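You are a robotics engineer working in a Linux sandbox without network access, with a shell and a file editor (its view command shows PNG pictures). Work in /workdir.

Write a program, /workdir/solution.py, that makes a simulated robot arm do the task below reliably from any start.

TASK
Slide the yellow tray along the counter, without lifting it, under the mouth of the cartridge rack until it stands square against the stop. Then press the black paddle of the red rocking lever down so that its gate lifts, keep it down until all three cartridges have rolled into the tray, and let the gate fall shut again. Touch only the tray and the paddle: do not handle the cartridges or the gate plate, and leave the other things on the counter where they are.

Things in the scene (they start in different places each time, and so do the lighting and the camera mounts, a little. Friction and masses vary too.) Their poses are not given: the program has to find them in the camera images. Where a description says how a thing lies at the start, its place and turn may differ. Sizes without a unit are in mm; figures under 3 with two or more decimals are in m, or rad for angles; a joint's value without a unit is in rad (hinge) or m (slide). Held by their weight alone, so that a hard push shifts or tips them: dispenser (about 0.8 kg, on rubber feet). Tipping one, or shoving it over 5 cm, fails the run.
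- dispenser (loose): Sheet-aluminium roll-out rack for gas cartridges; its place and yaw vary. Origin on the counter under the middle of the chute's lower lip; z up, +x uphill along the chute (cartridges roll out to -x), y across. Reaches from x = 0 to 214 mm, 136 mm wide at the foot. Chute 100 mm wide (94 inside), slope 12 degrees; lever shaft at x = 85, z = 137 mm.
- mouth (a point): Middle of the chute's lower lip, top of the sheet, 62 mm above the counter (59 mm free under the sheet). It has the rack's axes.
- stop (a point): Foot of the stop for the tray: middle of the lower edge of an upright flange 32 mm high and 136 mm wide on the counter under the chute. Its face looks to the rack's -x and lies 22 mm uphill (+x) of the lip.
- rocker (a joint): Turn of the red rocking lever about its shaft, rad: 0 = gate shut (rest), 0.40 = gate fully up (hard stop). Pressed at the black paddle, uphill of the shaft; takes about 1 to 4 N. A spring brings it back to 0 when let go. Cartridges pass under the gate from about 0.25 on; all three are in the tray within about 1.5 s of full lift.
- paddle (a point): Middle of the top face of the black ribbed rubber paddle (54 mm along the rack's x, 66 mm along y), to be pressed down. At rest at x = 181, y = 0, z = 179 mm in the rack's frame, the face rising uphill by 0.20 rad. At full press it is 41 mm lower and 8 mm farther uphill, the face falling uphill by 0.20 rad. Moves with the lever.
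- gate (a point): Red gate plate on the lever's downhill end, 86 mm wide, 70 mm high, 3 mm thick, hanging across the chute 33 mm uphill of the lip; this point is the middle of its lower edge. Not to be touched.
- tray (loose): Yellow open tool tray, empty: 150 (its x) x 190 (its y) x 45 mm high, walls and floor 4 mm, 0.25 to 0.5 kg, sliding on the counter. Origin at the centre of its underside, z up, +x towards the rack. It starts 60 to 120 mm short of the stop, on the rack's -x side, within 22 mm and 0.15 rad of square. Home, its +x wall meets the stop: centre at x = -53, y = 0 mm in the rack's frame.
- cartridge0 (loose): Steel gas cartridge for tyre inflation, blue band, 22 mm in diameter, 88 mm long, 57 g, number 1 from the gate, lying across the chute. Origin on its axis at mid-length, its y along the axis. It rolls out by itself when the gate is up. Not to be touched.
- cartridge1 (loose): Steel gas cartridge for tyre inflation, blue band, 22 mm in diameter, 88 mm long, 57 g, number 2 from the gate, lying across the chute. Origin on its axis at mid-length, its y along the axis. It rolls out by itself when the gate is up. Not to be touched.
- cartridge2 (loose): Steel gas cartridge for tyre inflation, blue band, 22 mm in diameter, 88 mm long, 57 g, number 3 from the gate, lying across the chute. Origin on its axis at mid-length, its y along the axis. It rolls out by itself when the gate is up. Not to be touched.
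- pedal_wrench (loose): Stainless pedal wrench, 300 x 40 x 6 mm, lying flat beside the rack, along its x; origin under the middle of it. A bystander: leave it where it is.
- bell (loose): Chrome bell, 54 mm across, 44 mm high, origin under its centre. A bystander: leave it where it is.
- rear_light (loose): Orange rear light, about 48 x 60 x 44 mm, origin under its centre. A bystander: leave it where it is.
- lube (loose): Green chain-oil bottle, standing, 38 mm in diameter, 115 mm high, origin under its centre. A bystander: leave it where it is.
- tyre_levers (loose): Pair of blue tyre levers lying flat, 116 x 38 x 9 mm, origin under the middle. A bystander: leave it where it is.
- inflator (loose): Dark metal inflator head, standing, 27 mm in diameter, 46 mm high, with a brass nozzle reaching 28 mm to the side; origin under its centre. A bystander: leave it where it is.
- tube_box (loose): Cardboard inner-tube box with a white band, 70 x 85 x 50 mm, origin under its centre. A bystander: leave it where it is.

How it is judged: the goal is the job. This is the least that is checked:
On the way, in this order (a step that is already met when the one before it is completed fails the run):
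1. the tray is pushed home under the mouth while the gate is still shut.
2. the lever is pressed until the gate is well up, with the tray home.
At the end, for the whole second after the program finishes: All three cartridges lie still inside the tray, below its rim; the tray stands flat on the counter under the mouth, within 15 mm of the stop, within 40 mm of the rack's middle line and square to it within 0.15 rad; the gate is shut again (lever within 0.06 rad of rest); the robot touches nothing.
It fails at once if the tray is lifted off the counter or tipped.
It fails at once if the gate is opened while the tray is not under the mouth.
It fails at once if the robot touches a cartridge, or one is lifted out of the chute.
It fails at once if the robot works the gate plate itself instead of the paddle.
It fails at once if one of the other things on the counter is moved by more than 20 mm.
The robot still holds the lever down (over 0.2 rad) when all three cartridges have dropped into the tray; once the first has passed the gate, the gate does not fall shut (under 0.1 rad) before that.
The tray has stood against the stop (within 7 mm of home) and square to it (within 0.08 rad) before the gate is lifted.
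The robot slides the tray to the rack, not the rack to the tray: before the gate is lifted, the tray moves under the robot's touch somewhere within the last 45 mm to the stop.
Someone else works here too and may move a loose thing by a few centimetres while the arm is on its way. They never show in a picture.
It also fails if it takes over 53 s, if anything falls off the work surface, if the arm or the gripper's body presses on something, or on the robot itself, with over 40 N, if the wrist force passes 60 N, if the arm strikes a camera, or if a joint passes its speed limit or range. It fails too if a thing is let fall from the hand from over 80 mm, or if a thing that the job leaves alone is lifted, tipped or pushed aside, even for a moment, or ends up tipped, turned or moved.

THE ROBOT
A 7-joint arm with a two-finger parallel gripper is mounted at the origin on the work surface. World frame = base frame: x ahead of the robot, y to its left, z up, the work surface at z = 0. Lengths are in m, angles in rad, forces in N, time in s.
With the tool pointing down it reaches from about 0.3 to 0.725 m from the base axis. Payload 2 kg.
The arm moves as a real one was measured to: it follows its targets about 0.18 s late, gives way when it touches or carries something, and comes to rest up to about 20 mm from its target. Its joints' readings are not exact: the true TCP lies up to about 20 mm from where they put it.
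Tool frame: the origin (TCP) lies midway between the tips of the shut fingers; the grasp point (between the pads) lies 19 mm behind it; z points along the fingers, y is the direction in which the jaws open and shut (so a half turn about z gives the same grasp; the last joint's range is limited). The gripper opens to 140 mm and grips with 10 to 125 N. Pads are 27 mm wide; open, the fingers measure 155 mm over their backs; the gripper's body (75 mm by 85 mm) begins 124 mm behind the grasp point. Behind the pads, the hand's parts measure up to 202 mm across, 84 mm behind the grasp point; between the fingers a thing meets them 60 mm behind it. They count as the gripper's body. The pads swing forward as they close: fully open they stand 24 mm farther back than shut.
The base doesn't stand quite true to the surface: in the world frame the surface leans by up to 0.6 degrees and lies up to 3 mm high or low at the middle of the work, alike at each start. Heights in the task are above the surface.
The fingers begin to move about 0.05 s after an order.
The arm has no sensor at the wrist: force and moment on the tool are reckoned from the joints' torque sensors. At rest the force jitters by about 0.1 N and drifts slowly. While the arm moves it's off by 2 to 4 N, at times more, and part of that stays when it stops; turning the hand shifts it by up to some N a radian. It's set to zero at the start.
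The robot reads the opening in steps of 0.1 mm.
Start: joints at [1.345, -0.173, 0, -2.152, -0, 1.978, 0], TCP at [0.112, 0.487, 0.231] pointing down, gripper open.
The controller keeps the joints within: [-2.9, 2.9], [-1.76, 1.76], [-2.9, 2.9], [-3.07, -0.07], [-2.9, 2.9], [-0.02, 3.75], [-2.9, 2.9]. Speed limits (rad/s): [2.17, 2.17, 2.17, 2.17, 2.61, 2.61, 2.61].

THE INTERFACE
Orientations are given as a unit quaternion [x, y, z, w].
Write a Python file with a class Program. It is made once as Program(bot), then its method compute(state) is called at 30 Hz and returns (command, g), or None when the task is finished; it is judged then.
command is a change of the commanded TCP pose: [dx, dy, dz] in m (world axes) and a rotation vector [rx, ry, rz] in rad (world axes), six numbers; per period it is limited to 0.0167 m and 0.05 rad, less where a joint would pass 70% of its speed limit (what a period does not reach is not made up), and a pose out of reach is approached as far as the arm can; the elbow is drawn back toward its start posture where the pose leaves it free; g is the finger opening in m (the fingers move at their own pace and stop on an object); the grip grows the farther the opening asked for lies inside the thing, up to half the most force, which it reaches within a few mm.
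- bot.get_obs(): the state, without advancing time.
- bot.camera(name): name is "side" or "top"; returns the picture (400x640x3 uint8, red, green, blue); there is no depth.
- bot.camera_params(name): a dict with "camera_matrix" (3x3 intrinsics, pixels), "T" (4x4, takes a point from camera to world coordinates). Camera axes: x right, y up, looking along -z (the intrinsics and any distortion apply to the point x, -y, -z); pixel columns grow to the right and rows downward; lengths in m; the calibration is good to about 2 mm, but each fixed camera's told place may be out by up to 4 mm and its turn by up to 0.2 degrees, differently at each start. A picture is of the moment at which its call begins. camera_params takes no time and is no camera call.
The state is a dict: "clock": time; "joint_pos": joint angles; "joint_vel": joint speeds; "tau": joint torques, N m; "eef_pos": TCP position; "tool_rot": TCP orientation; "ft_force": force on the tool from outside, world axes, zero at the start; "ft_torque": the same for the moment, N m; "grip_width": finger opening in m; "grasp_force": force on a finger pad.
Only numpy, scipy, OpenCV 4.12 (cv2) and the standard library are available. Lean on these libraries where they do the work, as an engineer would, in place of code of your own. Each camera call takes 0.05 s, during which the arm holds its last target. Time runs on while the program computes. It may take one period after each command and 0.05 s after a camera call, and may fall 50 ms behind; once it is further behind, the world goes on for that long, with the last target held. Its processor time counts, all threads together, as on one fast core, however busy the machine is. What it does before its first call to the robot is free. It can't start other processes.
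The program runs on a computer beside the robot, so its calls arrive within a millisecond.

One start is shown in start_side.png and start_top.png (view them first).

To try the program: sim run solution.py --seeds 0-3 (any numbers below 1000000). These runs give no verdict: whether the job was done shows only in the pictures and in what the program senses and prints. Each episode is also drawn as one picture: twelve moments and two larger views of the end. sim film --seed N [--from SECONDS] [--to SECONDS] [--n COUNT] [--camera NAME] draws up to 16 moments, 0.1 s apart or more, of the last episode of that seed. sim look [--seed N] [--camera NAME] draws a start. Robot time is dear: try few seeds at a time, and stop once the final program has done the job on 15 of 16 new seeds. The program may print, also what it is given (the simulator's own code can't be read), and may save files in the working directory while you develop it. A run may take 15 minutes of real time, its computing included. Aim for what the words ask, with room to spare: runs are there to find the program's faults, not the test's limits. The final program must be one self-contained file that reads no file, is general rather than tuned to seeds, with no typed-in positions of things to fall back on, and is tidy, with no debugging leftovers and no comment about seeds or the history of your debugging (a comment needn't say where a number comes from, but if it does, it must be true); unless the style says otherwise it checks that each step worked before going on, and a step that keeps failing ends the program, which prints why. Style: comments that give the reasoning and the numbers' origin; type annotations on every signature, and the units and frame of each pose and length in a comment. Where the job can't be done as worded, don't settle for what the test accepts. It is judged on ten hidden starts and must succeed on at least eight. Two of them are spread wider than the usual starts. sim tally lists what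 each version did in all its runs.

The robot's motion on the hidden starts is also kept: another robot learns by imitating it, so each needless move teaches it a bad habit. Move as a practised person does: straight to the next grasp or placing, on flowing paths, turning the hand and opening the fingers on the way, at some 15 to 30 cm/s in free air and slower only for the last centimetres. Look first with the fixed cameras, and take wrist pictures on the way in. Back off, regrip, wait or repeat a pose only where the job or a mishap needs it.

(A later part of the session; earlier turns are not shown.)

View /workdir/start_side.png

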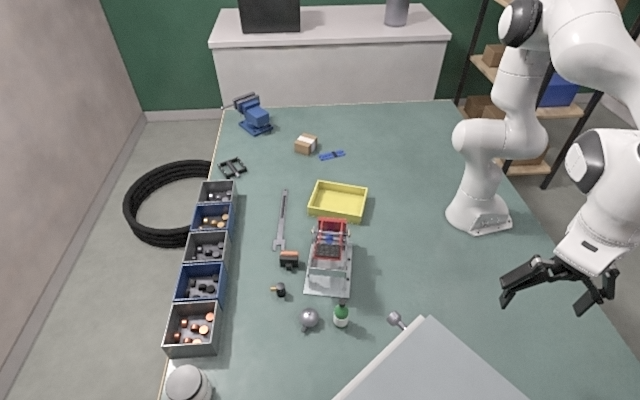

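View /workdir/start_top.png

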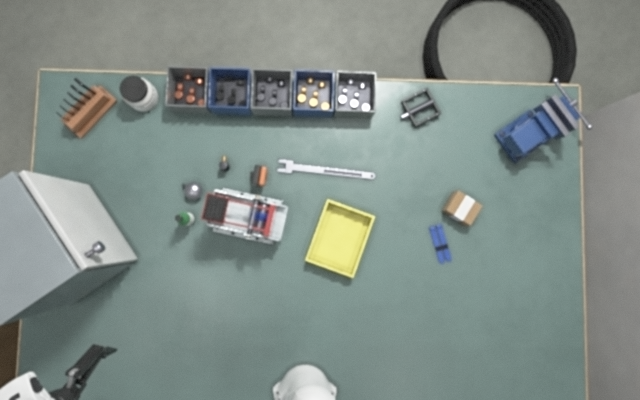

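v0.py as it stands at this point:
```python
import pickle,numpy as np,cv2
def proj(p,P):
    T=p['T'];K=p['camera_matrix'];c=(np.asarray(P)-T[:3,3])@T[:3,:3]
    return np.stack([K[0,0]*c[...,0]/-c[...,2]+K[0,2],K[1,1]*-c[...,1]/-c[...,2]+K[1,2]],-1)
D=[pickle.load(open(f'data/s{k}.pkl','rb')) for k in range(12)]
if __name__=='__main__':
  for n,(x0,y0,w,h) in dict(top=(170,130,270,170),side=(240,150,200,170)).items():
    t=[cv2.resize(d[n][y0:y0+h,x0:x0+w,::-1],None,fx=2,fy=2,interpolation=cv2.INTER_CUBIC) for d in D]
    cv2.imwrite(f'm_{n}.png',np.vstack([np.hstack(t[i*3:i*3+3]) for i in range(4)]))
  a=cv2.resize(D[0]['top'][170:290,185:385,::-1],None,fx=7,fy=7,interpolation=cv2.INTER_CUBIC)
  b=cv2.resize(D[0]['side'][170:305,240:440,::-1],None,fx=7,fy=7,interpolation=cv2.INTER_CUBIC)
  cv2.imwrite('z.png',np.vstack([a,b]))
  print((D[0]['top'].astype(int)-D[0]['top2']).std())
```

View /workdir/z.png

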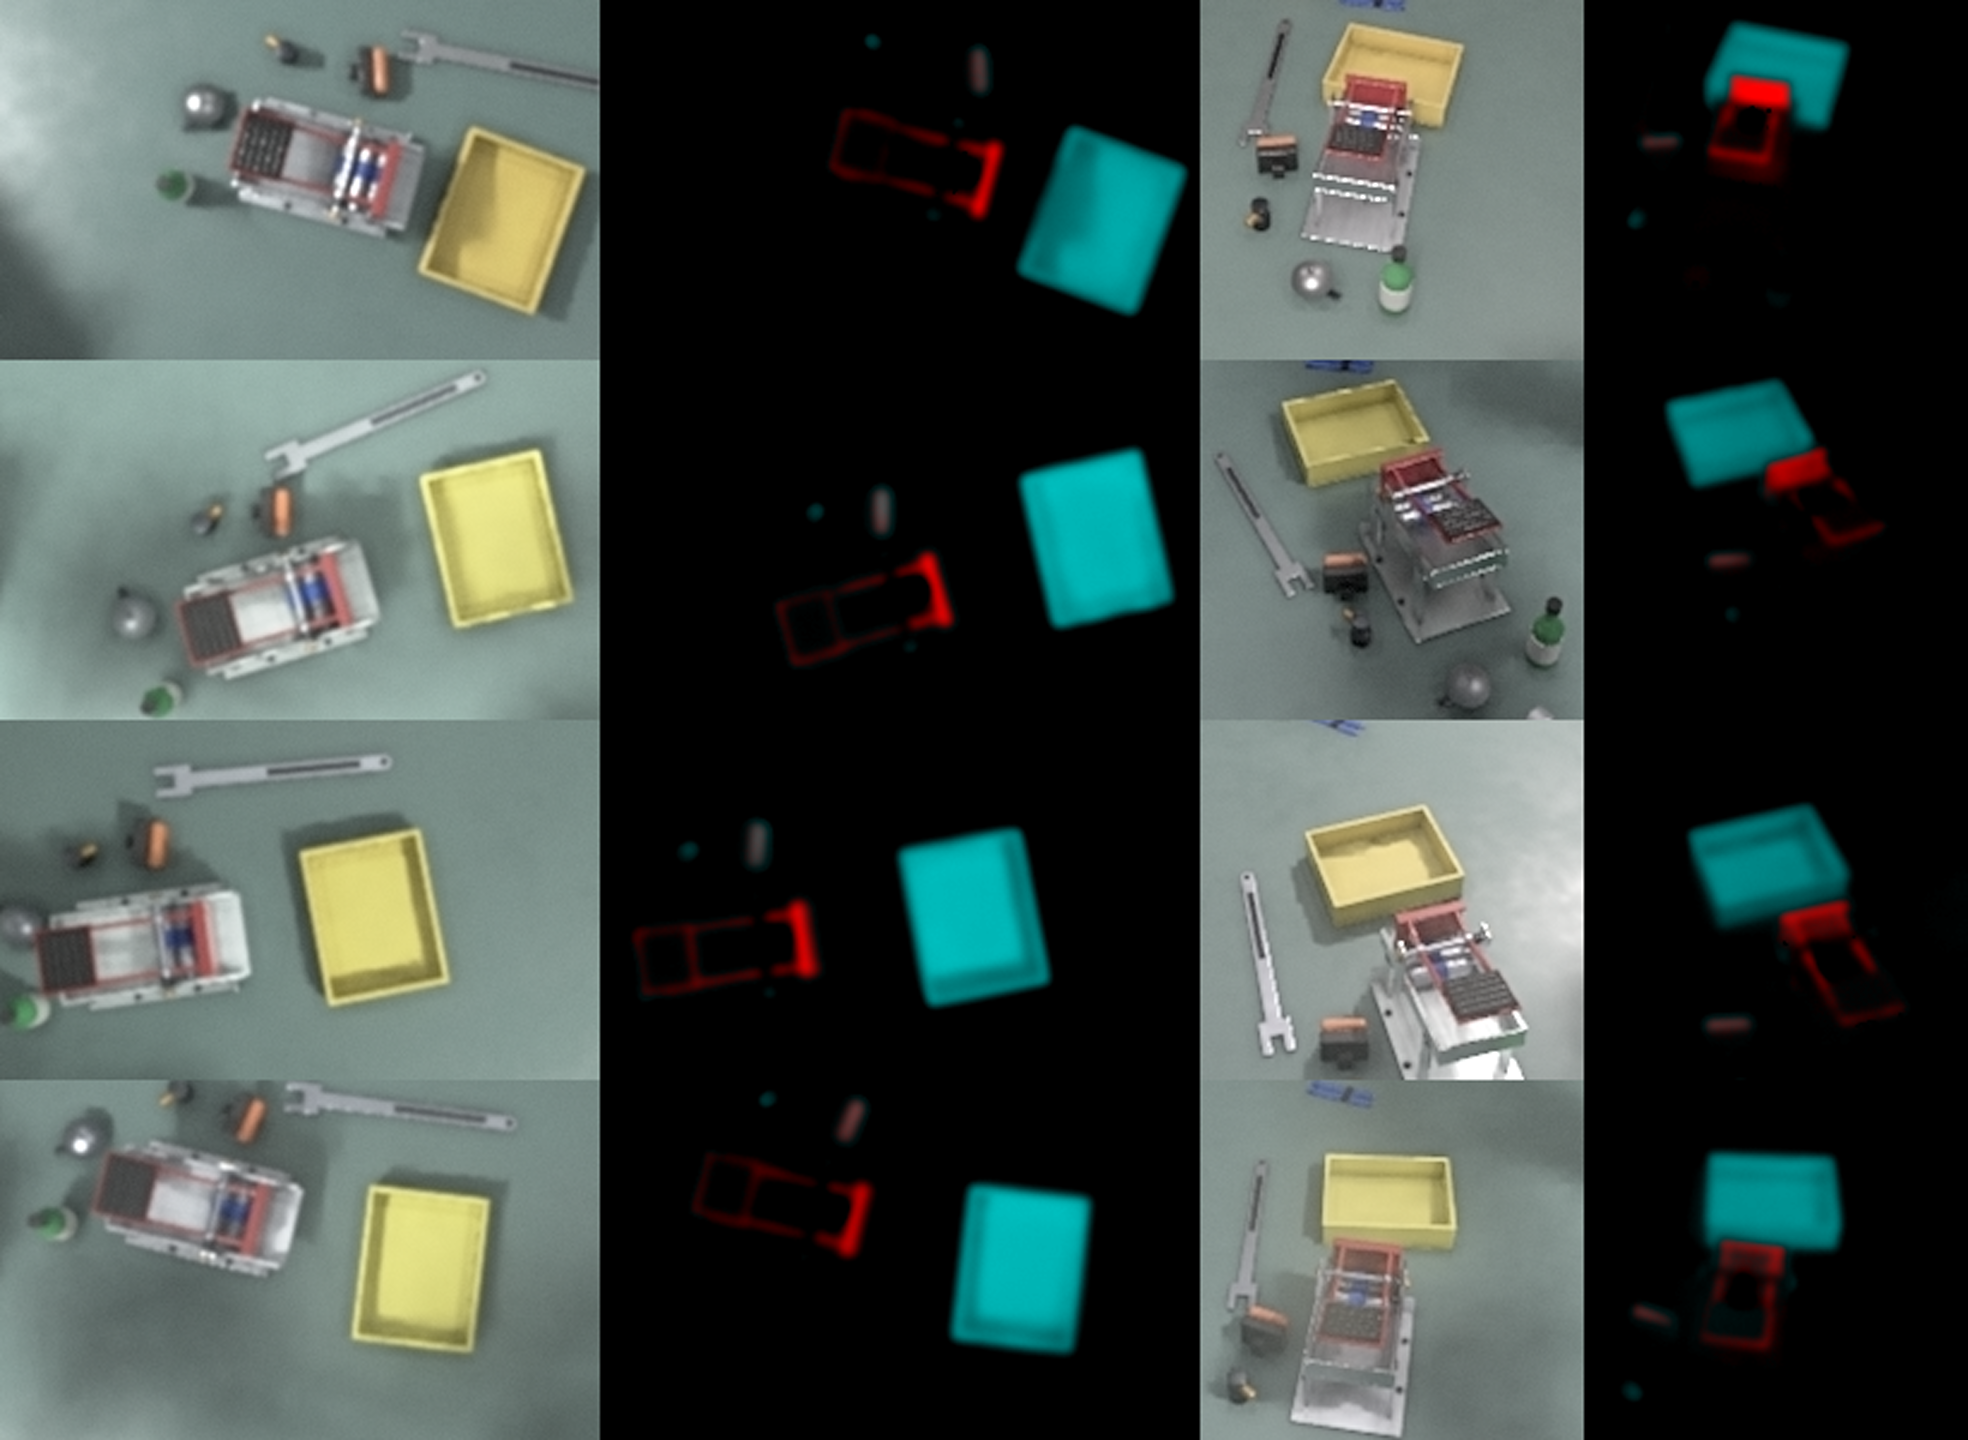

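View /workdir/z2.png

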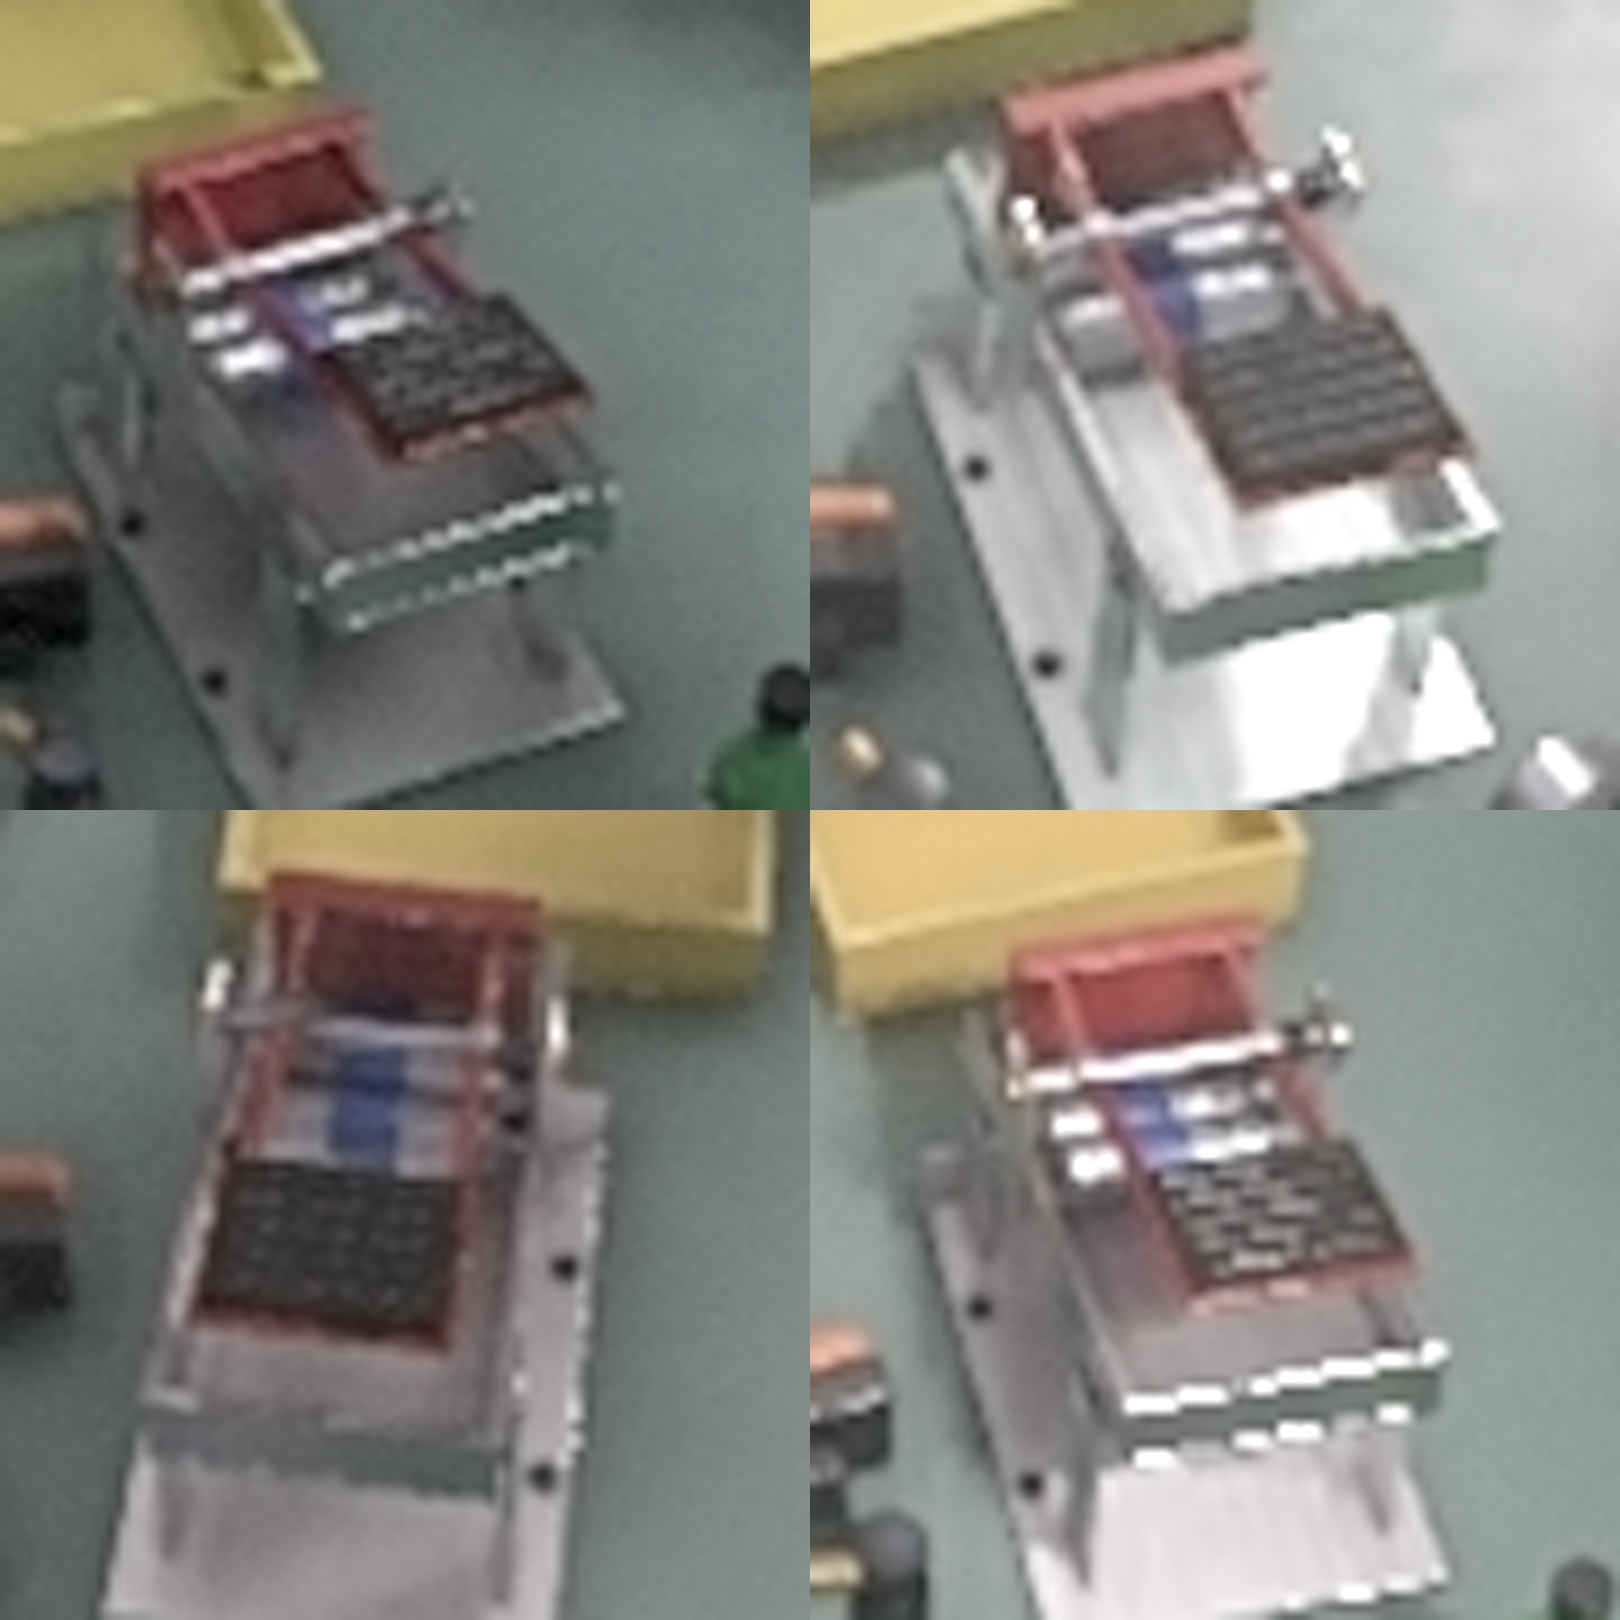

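```bash
cd /workdir; cat > vis.py <<'E'
import numpy as np,cv2,pickle
cv2.setNumThreads(1)
class Cam:
    def __init__(s,p): s.K=p['camera_matrix'];s.R=p['T'][:3,:3]*[1,-1,-1];s.c=p['T'][:3,3].copy();s.shift=np.zeros(2)
    def proj(s,P):
        q=(P-s.c)@s.R@s.K.T; return q[...,:2]/q[...,2:]+s.shift
    def plane(s,uv,z):
        uv=np.asarray(uv,float)-s.shift
        d=np.concatenate([uv,np.ones(uv.shape[:-1]+(1,))],-1)@np.linalg.inv(s.K).T@s.R.T
        return s.c+d*((z-s.c[2])/d[...,2:])
def place(P,pose):
    c,s=np.cos(pose[2]),np.sin(pose[2])
    return P@np.array([[c,s,0],[-s,c,0],[0,0,1]])+[pose[0],pose[1],0]
def yellow(im):
    f=im.astype(np.float32);return np.maximum((f[...,0]+f[...,1])/2-f[...,2]-1.5*np.maximum(f[...,0]-f[...,1]-30,0)-0.7*np.maximum(f[...,1]-f[...,0],0),0)
def red(im):
    f=im.astype(np.float32);r,g,b=f[...,0],f[...,1],f[...,2]
    return np.maximum(r-np.maximum(g,b)-np.maximum(g-b,0),0)
def rect(x0,z0,x1,z1,y0,y1): return np.array([[x0,y0,z0],[x1,y0,z1],[x1,y1,z1],[x0,y1,z0]])
def sweep(q,d): return np.vstack([q,q+d])
def tray_model():
    return [(0,sweep(rect(-.075,0,.075,0,-.095,.095),[0,0,.045])),(1,rect(-.075,.045,.075,.045,-.095,.095)),(2,rect(-.071,.045,.071,.045,-.091,.091))]
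G0=dict(gx=33,bx0=31,bx1=43,bz=141,ry=29,rw=4,rh=8,rz0=137,rz1=166,pm=2,pd=6,gz=90)
def lever_model(g):
    g={k:v/1000 for k,v in g.items()};c,s=np.cos(.2),np.sin(.2)
    def pad(m,d): 
        h=.027+m;x,z=.181+d*s,.179-d*c
        return rect(x-h*c,z-h*s,x+h*c,z+h*s,-.033-m,.033+m)
    M=[(0,rect(g['gx'],g['gz'],g['gx'],g['bz'],-.043,.043))]
    for y in(-g['ry'],g['ry']):
        M.append((2,sweep(rect(.04,g['bz']-.002,.085,g['rz0'],y-g['rw']/2,y+g['rw']/2),[0,0,-g['rh']])))
        M.append((2,sweep(rect(.085,g['rz0'],.16,g['rz1'],y-g['rw']/2,y+g['rw']/2),[0,0,-g['rh']])))
    M.append((1,sweep(rect(g['bx0'],g['bz'],g['bx1'],g['bz'],-.043,.043),[0,0,-.003])))
    M.append((-1,sweep(rect(.081,.141,.089,.141,-.05,.05),[0,0,-.006])))
    M.append((2,np.vstack([pad(g['pm'],g['pd']),pad(g['pm'],g['pd']+.003)])))
    M.append((3,np.vstack([pad(0,0),pad(0,g['pd'])])))
    return M
SS=4
def render(cam,M,pose,box,blur):
    x0,y0,w,h=box;im=np.zeros((h*SS,w*SS,4),np.uint8)
    for k,P in M:
        uv=((cam.proj(place(P,pose))-[x0,y0]+.5)*SS-.5)*16
        col=[0]*4
        if k>=0: col[k]=255
        cv2.fillConvexPoly(im,cv2.convexHull(np.round(uv).astype(np.int32)),col,cv2.LINE_8,4)
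    im=cv2.resize(im,(w,h),interpolation=cv2.INTER_AREA).astype(np.float32)/255
    return cv2.GaussianBlur(im,(0,0),blur)
def bbox(cam,M,pose,m=6):
    uv=cam.proj(place(np.vstack([P for _,P in M]),pose));a=np.floor(uv.min(0)-m).astype(int);b=np.ceil(uv.max(0)+m).astype(int)
    return (a[0],a[1],b[0]-a[0],b[1]-a[1])
def crop(S,b): return S[b[1]:b[1]+b[3],b[0]:b[0]+b[2]]
def resid(cam,M,pose,box,blur,S,W=None):
    A=render(cam,M,pose,box,blur).reshape(-1,4);y=crop(S,box).ravel()
    A=np.c_[A,np.ones(len(A))]
    if W is not None: w=crop(W,box).ravel();A=A*w[:,None];y=y*w
    g=np.linalg.solve(A.T@A+1e-3*np.eye(5),A.T@y)
    return (A@g-y)/np.linalg.norm(y-y.mean())
def fit(cam,M,pose,blur,S,W=None,it=8):
    pose=np.array(pose,float)
    for i in range(it):
        box=bbox(cam,M,pose);f=lambda p:resid(cam,M,p,box,blur,S,W)
        J=np.stack([(f(pose+d)-f(pose-d))/2 for d in np.diag([.0015,.0015,.015])],1);r=f(pose)
        pose-=np.linalg.lstsq(J,r,rcond=None)[0]*[.0015,.0015,.015]
    return pose,r@r
def init(cam,im):
    Y=yellow(im);n,l,st,ce=cv2.connectedComponentsWithStats((Y>35).astype(np.uint8));k=1+st[1:,4].argmax()
    P=cam.plane(np.argwhere(l==k)[:,::-1],.045)[:,:2];(cx,cy),(w,h),a=cv2.minAreaRect(P.astype(np.float32));a=np.radians(a)+(np.pi/2 if w>h else 0)
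    R=red(im);n,l,st,ce=cv2.connectedComponentsWithStats((R>40).astype(np.uint8))
    k=1+st[1:,4].argmax();g=cam.plane(ce[k],.14)[:2]
    if (g-[cx,cy])@[np.cos(a),np.sin(a)]<0:a+=np.pi
    a=(a+np.pi)%(2*np.pi)-np.pi
    best=[]
    M=lever_model(G0)
    for y in a+np.linspace(-.3,.3,13):
        p=np.r_[g-.04*np.array([np.cos(y),np.sin(y)]),y];r=resid(cam,M,p,bbox(cam,M,np.r_[p[:2],a],15),1.5,R);best.append((r@r,tuple(p)))
    return np.array([cx,cy,a]),np.array(min(best)[1])
def rel(t,r):
    c,s=np.cos(r[2]),np.sin(r[2]);d=t-r;return np.array([c*d[0]+s*d[1],-s*d[0]+c*d[1],d[2]])
def occl(cam,rack):
    W=np.ones((400,640),np.float32)
    for P in (sweep(rect(0,.059,.214,.1,-.052,.052),[0,0,.03]),sweep(rect(.028,.07,.09,.07,-.05,.05),[0,0,.078])):
        cv2.fillConvexPoly(W,cv2.convexHull(np.round(cam.proj(place(P,rack))).astype(np.int32)),0)
    return cv2.erode(W,np.ones((5,5)))
E
cat > v2.py <<'E'
from vis import *
from v0 import D
from scipy.optimize import least_squares
np.set_printoptions(precision=1,suppress=True,linewidth=150)
BL=dict(top=1.0,side=1.5);E=[]
for d in D:
    C={n:Cam(d[n+'_p']) for n in BL};t,r=init(C['top'],d['top'])
    r,e=fit(C['top'],lever_model(G0),r,1.,red(d['top']))
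    t,e1=fit(C['top'],tray_model(),t,1.,yellow(d['top']))
    ts,e2=fit(C['side'],tray_model(),t,1.5,yellow(d['side']),occl(C['side'],r))
    C['side'].shift=C['side'].proj(np.r_[ts[:2],.03])-C['side'].proj(np.r_[t[:2],.03])
    rs,e3=fit(C['side'],lever_model(G0),r,1.5,red(d['side']))
    print(r*1000,rel(t,r)*1000,(ts-t)*1000,rel(rs,r)*1000,np.array([e,e1,e2,e3])*100)
    E.append([C,{n:red(d[n]) for n in BL},r])
keys=list(G0);g=np.array([G0[k] for k in keys],float)
for it in range(6):
    H=np.eye(len(g))*2e-3;b=H@(g-[G0[k] for k in keys]);tot=0
    for e in E:
        C,S,r=e;B={n:bbox(C[n],lever_model(G0),r) for n in BL}
        def f(x):
            M=lever_model(dict(zip(keys,x[3:])))
            return np.concatenate([resid(C[n],M,r+x[:3]*[.001,.001,.01],B[n],BL[n],S[n]) for n in BL])
        x=np.r_[0,0,0,g];J=np.stack([(f(x+d)-f(x-d))/2 for d in np.eye(len(x))],1);rr=f(x);tot+=rr@rr
        Jp,Jg=J[:,:3],J[:,3:];Pi=np.linalg.pinv(Jp);Jg=Jg-Jp@(Pi@Jg);H+=Jg.T@Jg;b+=Jg.T@rr
        e[2]=r-(Pi@rr)*[.001,.001,.01]
    g-=np.linalg.solve(H,b);print(tot/24,dict(zip(keys,g.round(1).tolist())))
M=lever_model(dict(zip(keys,g)));rows=[]
for C,S,r in E:
    a,e1=fit(C['top'],M,r,1.,S['top']);b,e2=fit(C['side'],M,r,1.5,S['side']);print(rel(b,a)*1000,e1,e2)
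    row=[]
    for n in BL:
        x,y,w,h=bbox(C[n],M,r);bx=(x+w//2-45,y+h//2-30,90,60);y=crop(S[n],bx);rr=resid(C[n],M,r,bx,BL[n],S[n]).reshape(y.shape)*np.linalg.norm(y-y.mean())
        row+=[y,y+rr]
    rows.append(np.hstack(row))
cv2.imwrite('z.png',cv2.resize(np.vstack(rows[:5])*3,None,fx=4,fy=4,interpolation=cv2.INTER_CUBIC))
E
time python3 v2.py
```

View /workdir/z.png

```text
[ 505.1  -64.4 1277.8] [-122.1    1.   -17.7] [-3.9  2.4 -3. ] [-3.3  1.3  3.6] [14.5  2.2  0.4 11.1]
[ 493.8  -50.6 1325.8] [-117.1    8.2  -93. ] [ 4.2  7.3 -3.3] [-2.9  1.1  5.8] [12.3  4.8  0.3  7.3]
[ 452.9   21.2 1840.6] [-167.2   -5.9  -73.8] [ 0.3 -6.  -6.3] [-4.9  1.2 -6.8] [12.3  1.8  1.4  8. ]
[ 587.1  -42.3 1617.5] [-158.5    7.   -60.5] [ -1.9   1.9 -15.7] [-4.3 -0.3  3.6] [13.9  5.6  1.3  6.8]
[ 526.   166.1 1305.8] [-117.3   14.8   44.2] [2.6 3.6 7.6] [-5.6 -3.2 19.6] [12.5  4.1  2.7 12.9]
Traceback (most recent call last):
  File "/workdir/v2.py", line 7, in <module>
    C={n:Cam(d[n+'_p']) for n in BL};t,r=init(C['top'],d['top'])
                                         ~~~~^^^^^^^^^^^^^^^^^^^
  File "/workdir/vis.py", line 69, in init
    k=1+st[1:,4].argmax();g=cam.plane(ce[k],.14)[:2]
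        ~~~~~~~~~~~~~~~^^
ValueError: attempt to get argmax of an empty sequence

real	0m1.026s
user	0m1.508s
sys	0m0.092s
```

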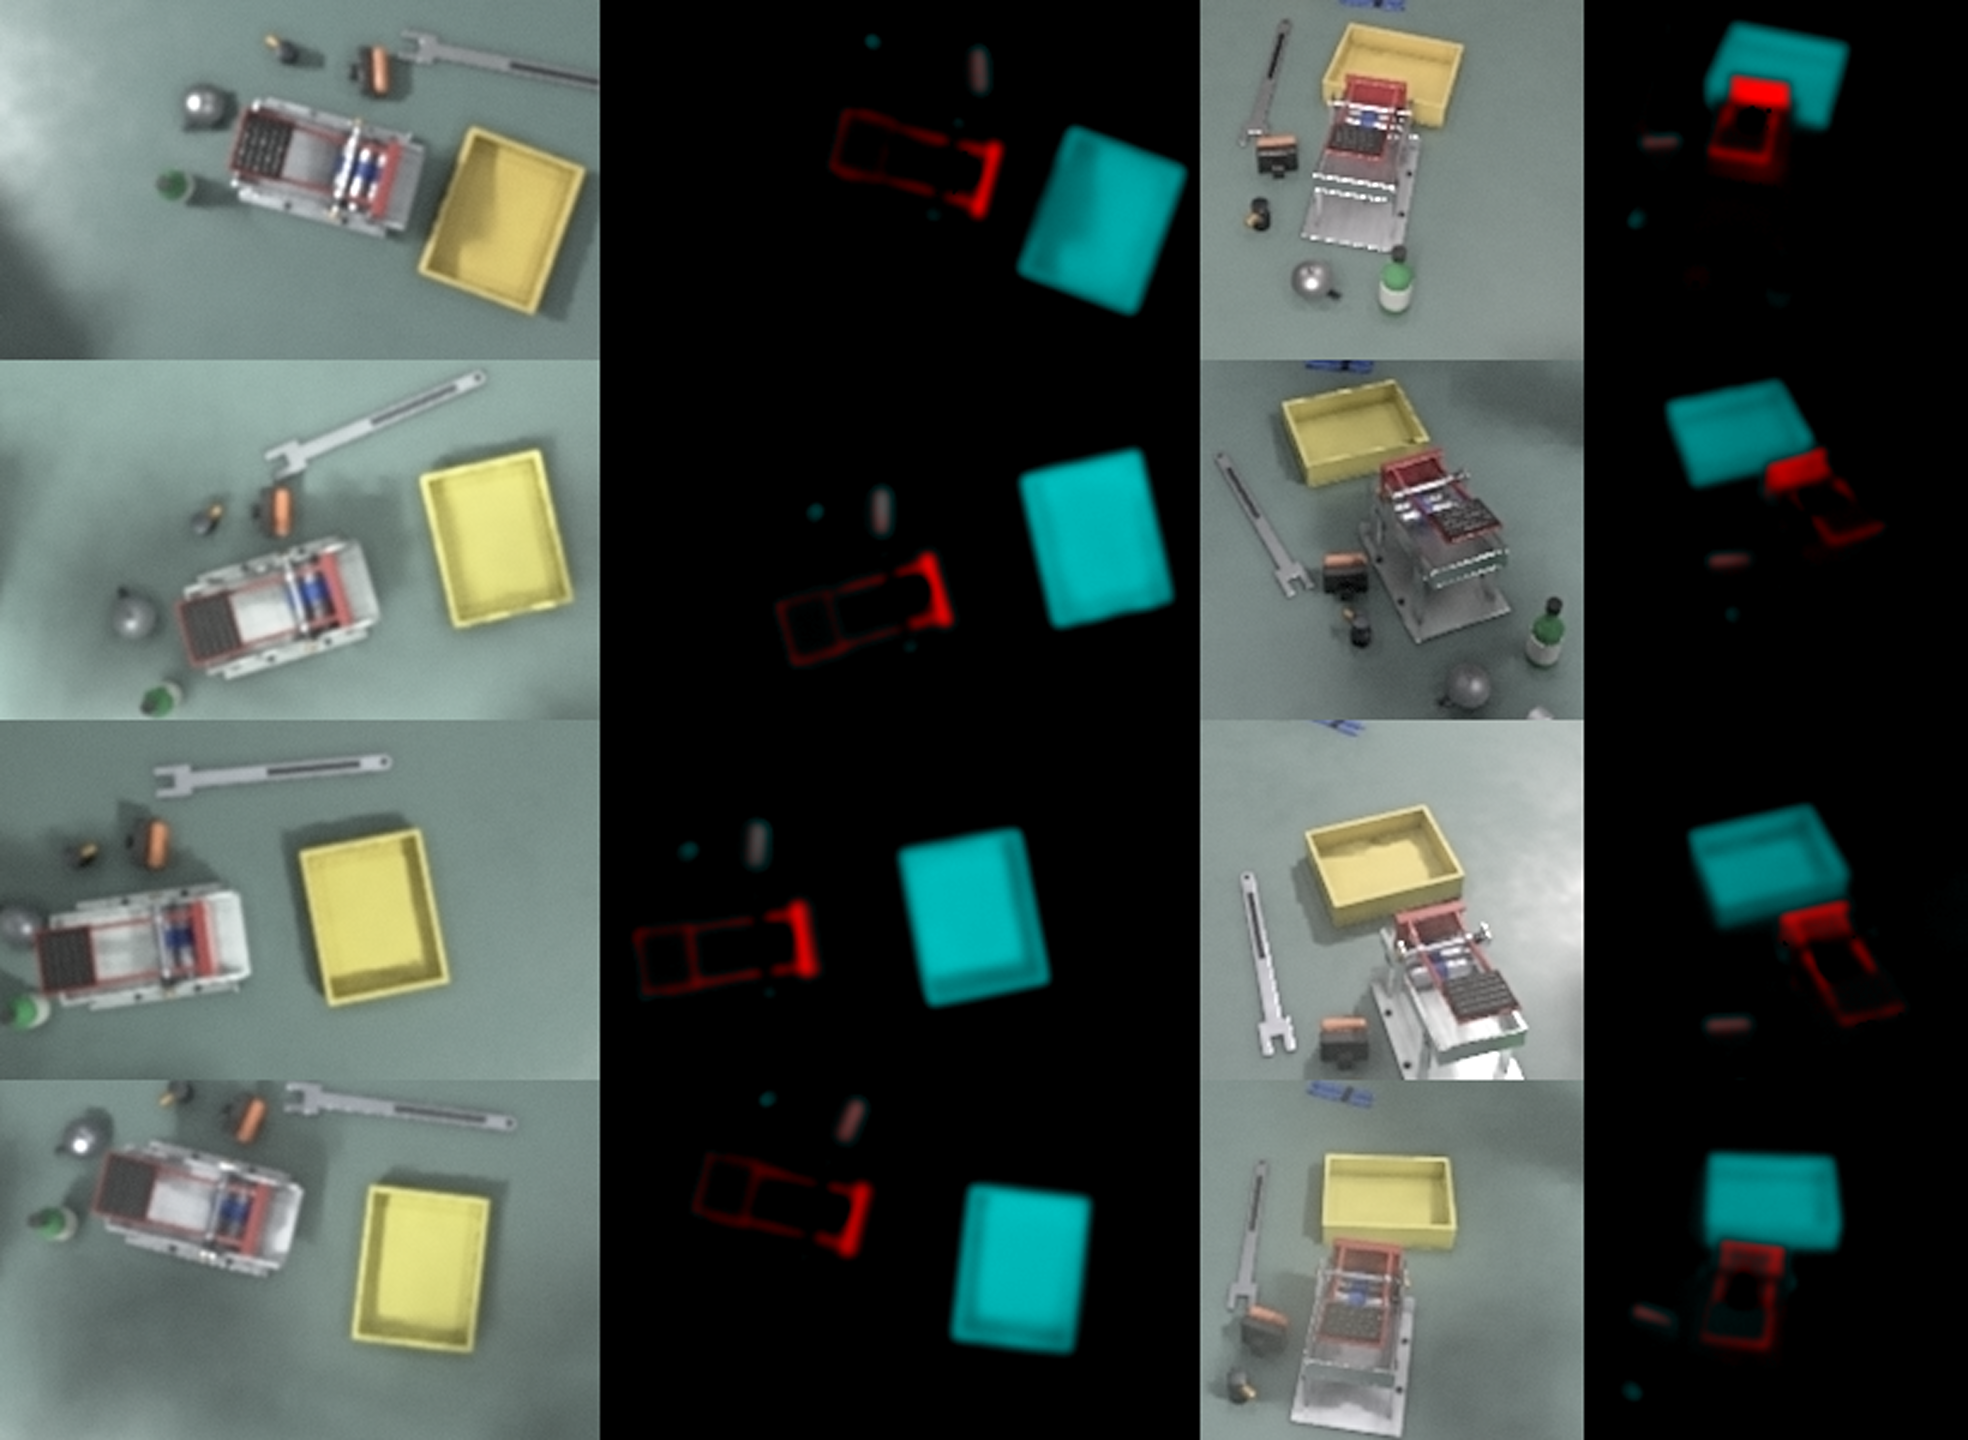

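```bash
cd /workdir; export OMP_NUM_THREADS=1 OPENBLAS_NUM_THREADS=1; sed -i 's/R=red(im);n,l,st,ce=cv2.connectedComponentsWithStats((R>40)/R=red(im);Rb=cv2.GaussianBlur(R,(0,0),2);n,l,st,ce=cv2.connectedComponentsWithStats((Rb>.6*Rb.max())/' vis.py; time python3 v2.py
```

View /workdir/z.png

```text
[ 505.4  -64.5 1281.3] [-122.2    1.8  -21.2] [-3.9  2.4 -3. ] [-3.4  1.2  4.5] [14.8  2.2  0.4 11. ]
[ 493.7  -50.6 1325.2] [-117.1    8.   -92.4] [ 4.2  7.3 -3.3] [-2.6  0.6  9.9] [12.3  4.8  0.3  7.4]
[ 452.9   21.1 1840.6] [-167.1   -5.9  -73.8] [ 0.3 -6.  -6.3] [-5.   1.6 -9.6] [12.3  1.8  1.4  8. ]
[ 587.1  -42.3 1618. ] [-158.5    7.2  -61. ] [ -1.9   1.8 -15.5] [-4.2 -0.2  2.8] [13.9  5.6  1.2  6.8]
[ 526.   166.1 1305.7] [-117.3   14.8   44.3] [2.6 3.6 7.6] [-5.6 -3.1 18.4] [12.5  4.1  2.7 12.9]
[ 447.4  -32.8 1498.8] [-172.6  -14.1  -18.8] [ 0.8  6.  -9.6] [ -5.1  -0.2 -10.7] [13.3  4.5  1.4  8.2]
[ 531.2  201.2 1444. ] [-153.7    0.2 -136. ] [ 1.2 -0.6 -1.4] [-7.3  1.6 -5.8] [9.4 5.6 0.5 6.8]
[ 496.3   21.3 1402.7] [-115.7   12.7  151.6] [ 2.8  3.3 10.5] [-6.  -2.1 10.1] [12.   4.6  1.1  7.7]
[ 454.7  151.5 1753.5] [-160.1    5.3   34.5] [-4.2 -6.2 -5.3] [ -7.2   2.6 -14.8] [7.8 5.3 2.5 6. ]
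[ 512.4   98.3 1358. ] [-166.8    9.2  117.8] [-1.5  6.1 13.2] [-5.   1.5 -2.3] [ 9.2  4.9  1.2 13.6]
[ 496.7   78.1 1731.5] [-157.5    7.8   78.6] [-4.2  6.8 -2.3] [-4.8  1.8 -5.8] [12.6  4.2  0.7  8.1]
[ 518.2    5.2 1295.8] [-134.9    1.5    8.7] [  8.   -0.7 -13.2] [ -6.2   0.2 -18.6] [ 9.7  1.9  2.  13.7]
0.13715822169875774 {'gx': 33.0, 'bx0': 30.4, 'bx1': 45.5, 'bz': 142.0, 'ry': 29.8, 'rw': 6.1, 'rh': 7.2, 'rz0': 137.6, 'rz1': 166.0, 'pm': 2.5, 'pd': 4.8, 'gz': 90.4}
0.10658429260089462 {'gx': 33.3, 'bx0': 31.0, 'bx1': 46.7, 'bz': 142.2, 'ry': 30.2, 'rw': 7.2, 'rh': 7.0, 'rz0': 137.7, 'rz1': 166.1, 'pm': 2.8, 'pd': 3.8, 'gz': 89.8}
0.09657886177161512 {'gx': 32.9, 'bx0': 31.5, 'bx1': 47.2, 'bz': 142.2, 'ry': 30.3, 'rw': 7.3, 'rh': 6.8, 'rz0': 137.6, 'rz1': 166.1, 'pm': 2.8, 'pd': 3.4, 'gz': 89.5}
0.09122859783920405 {'gx': 33.0, 'bx0': 32.0, 'bx1': 47.6, 'bz': 142.3, 'ry': 30.3, 'rw': 7.1, 'rh': 7.0, 'rz0': 137.9, 'rz1': 166.1, 'pm': 2.8, 'pd': 3.4, 'gz': 89.1}
0.08963259167535133 {'gx': 33.0, 'bx0': 32.1, 'bx1': 47.7, 'bz': 142.2, 'ry': 30.3, 'rw': 7.2, 'rh': 6.6, 'rz0': 137.7, 'rz1': 166.1, 'pm': 2.9, 'pd': 3.2, 'gz': 89.1}
0.08861136750381747 {'gx': 33.3, 'bx0': 32.5, 'bx1': 47.8, 'bz': 142.3, 'ry': 30.3, 'rw': 7.1, 'rh': 6.7, 'rz0': 137.7, 'rz1': 166.1, 'pm': 2.9, 'pd': 3.4, 'gz': 89.1}
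[0.7 1.1 5.7] 0.09934311665395756 0.11288061003748633
[1.  0.8 8.8] 0.08618869361061968 0.07670982641069686
[-1.1 -0.4 -0.7] 0.10139956020847735 0.08842507031784769
[ 0.2 -1.7 14.1] 0.07935578342896003 0.06833601832546811
[-1.4 -2.8 19.6] 0.10338731265881498 0.09049790400964633
[ -0.6  -0.2 -12.8] 0.10999606802504522 0.07493271044273006
[-3.2  1.3 -3.3] 0.07149633570534494 0.04754945242201986
[-1.2 -2.2 10.7] 0.0820772020049713 0.06687144775696872
[-3.7  1.1 -6.3] 0.05697888365866017 0.05448252924519846
[-0.6  1.5 -3.2] 0.07652523600258743 0.1241350234642415
[-1.4  1.3 -8.1] 0.07790870376004738 0.0822245697821294
[ -2.1   0.3 -15.5] 0.06286122218424534 0.1234420082324795
[ WARN:0@4.224] global loadsave.cpp:1063 imwrite_ Unsupported depth image for selected encoder is fallbacked to CV_8U.

real	0m4.359s
user	0m4.269s
sys	0m0.080s
```

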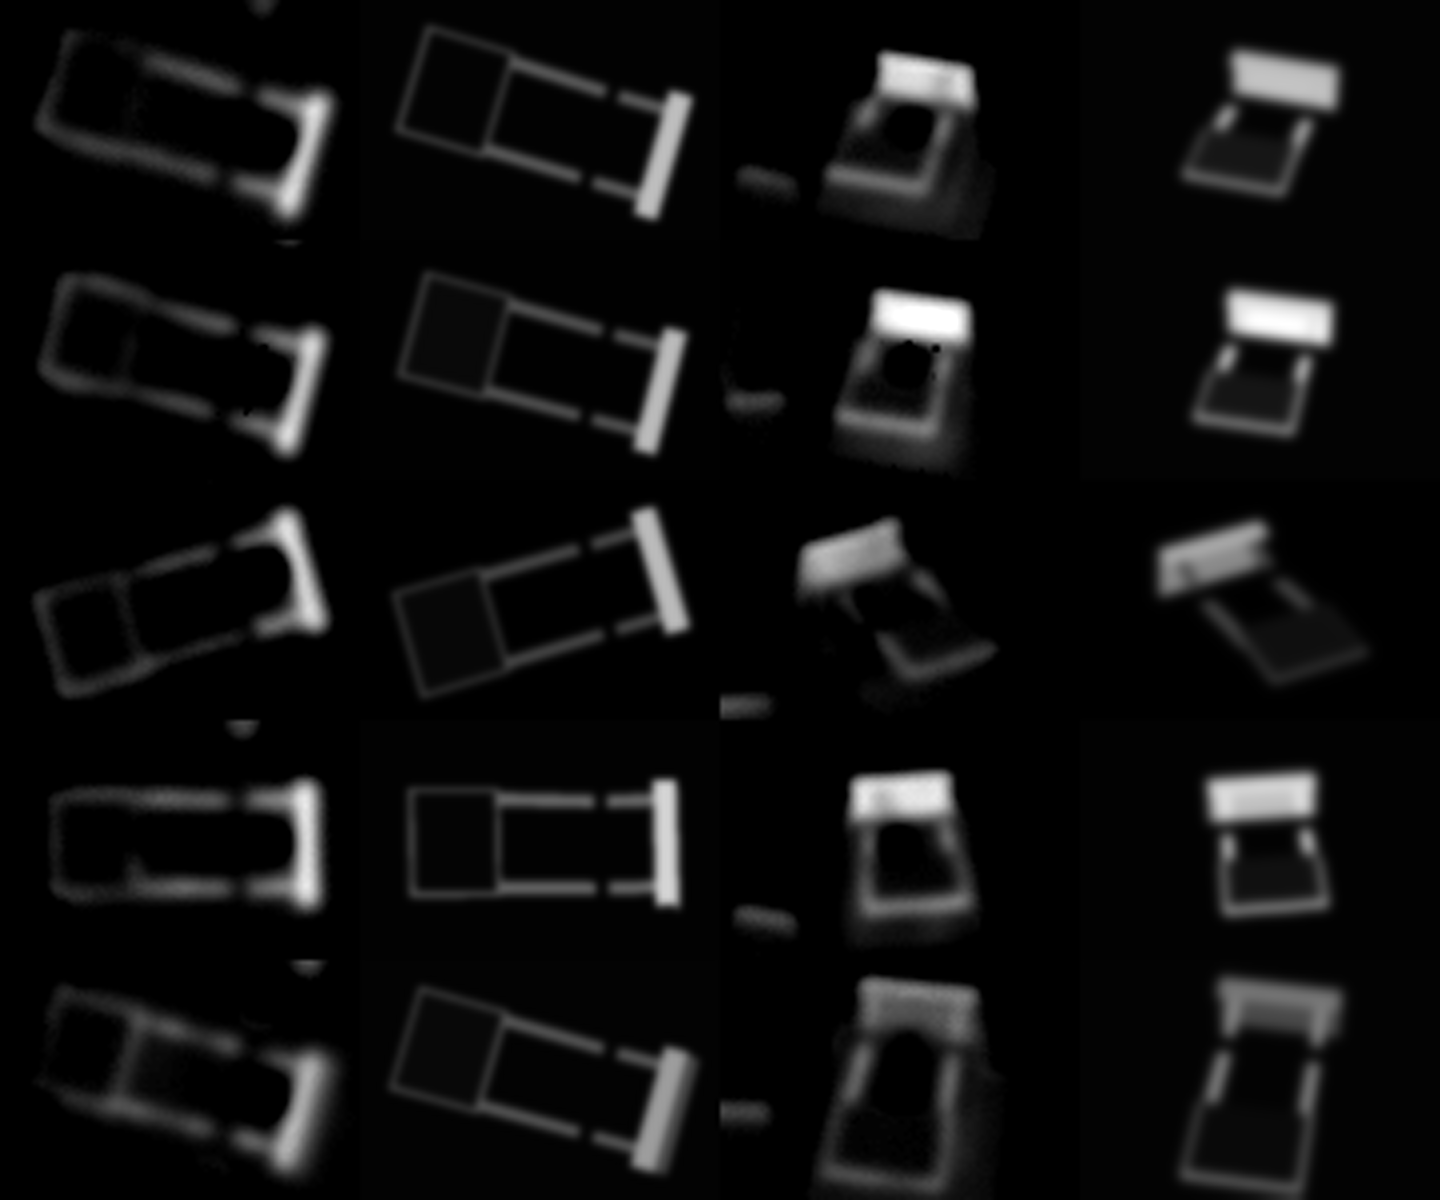

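```bash
cd /workdir; sed -i "s/^G0=.*/G0=dict(gx=33,bx0=32,bx1=47,bz=142,ry=30,rw=7,rh=7,rz0=137.5,rz1=166,pm=3,pd=3.5,gz=89)/" vis.py
cat vis.py > ex1.py; cat >> ex1.py <<'E'
import glob,os
from scipy.spatial.transform import Rotation as Rot
def hand(yaw,tilt): return Rot.from_euler('ZYX',[yaw,-tilt,np.pi])
class Program:
    def __init__(s,bot): s.bot=bot;s.gen=s.run();s.log=[];s.pics=[];s.g=.14
    def compute(s,st):
        s.st=st
        if not s.log: s.p=st['eef_pos'].copy();s.R=Rot.from_quat(st['tool_rot'])
        try: p,R=next(s.gen)
        except StopIteration:
            pickle.dump(dict(log=s.log,pics=s.pics,par=s.par,tray=s.t,rack=s.r),open('/workdir/data/e_%d.pkl'%(s.r[0]*1e5),'wb'));return None
        c=np.r_[p-s.p,(R*s.R.inv()).as_rotvec()];s.p,s.R=p,R;s.log.append((st,p,R.as_quat()));return c,s.g
    def snap(s):
        for n in('top','side'):
            st=s.bot.get_obs();s.pics.append((n,st,s.bot.camera(n)))
    def go(s,p,R,T,lift=0):
        p0,R0=s.p,s.R;rv=(R*R0.inv()).as_rotvec();n=int(T*30)
        for i in range(1,n+1):
            u=i/n;u=u*u*(3-2*u);yield p0+(p-p0)*u+np.array(lift)*4*u*(1-u),Rot.from_rotvec(rv*u)*R0
    def wait(s,T):
        for i in range(int(T*30)): yield s.p,s.R
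    def run(s):
        s.par={n:s.bot.camera_params(n) for n in('top','side')};s.snap();c=Cam(s.par['top']);im=s.pics[0][2]
        t,r=init(c,im);s.r,_=fit(c,lever_model(G0),r,1.5,red(im),it=4);s.t,_=fit(c,tray_model(),t,1.5,yellow(im),it=4);t,r=s.t,s.r
        s.g=.11
        yield from s.go(place(np.array([-.125,0,.14]),t),hand(t[2],.35),4.2,[.04,0,.08]);yield from s.wait(.7);s.snap()
        yield from s.go(place(np.array([-.125,0,.06]),t),hand(t[2],.35),1);yield from s.wait(.7);s.snap()
        yield from s.go(place(np.array([-.125,0,.09]),t),hand(t[2],.35),.5)
        yield from s.go(place(np.array([-.045,0,.09]),t),hand(t[2],.35),2.5);yield from s.wait(.7);s.snap()
        s.g=0
        yield from s.go(place(np.array([.181,0,.25]),r),hand(r[2],0),2.5,[-0,0,.1]);yield from s.wait(.7);s.snap()
        yield from s.go(place(np.array([.181,0,.22]),r),hand(r[2],0),1);yield from s.wait(.5);s.snap()
E
sim run ex1.py --seeds 0-3; ls data pics
```

```text
seed 0: ran (16.9 s)
  peaks (forces smoothed over 0.04 s; joint_speed as a share of its limit): {'wrist_N': 1.31, 'joint_speed': 0.63}
seed 1: ran (16.9 s)
  peaks (forces smoothed over 0.04 s; joint_speed as a share of its limit): {'wrist_N': 1.58, 'joint_speed': 0.6}
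seed 2: ran (16.9 s)
  peaks (forces smoothed over 0.04 s; joint_speed as a share of its limit): {'wrist_N': 1.23, 'joint_speed': 0.48}
seed 3: ran (16.9 s)
  peaks (forces smoothed over 0.04 s; joint_speed as a share of its limit): {'wrist_N': 2.05, 'joint_speed': 0.61}
seed 0 drawn, picture: /workdir/pics/film_16_0.png
seed 1 drawn, picture: /workdir/pics/film_16_1.png
seed 2 drawn, picture: /workdir/pics/film_16_2.png
seed 3 drawn, picture: /workdir/pics/film_16_3.png
4 run
data:
e_45380.pkl
e_49307.pkl
e_50411.pkl
e_58601.pkl
s0.pkl
s1.pkl
s10.pkl
s11.pkl
s2.pkl
s3.pkl
s4.pkl
s5.pkl
s6.pkl
s7.pkl
s8.pkl
s9.pkl

pics:
film_16_0.png
film_16_1.png
film_16_2.png
film_16_3.png
look_1.png
look_2.png
```

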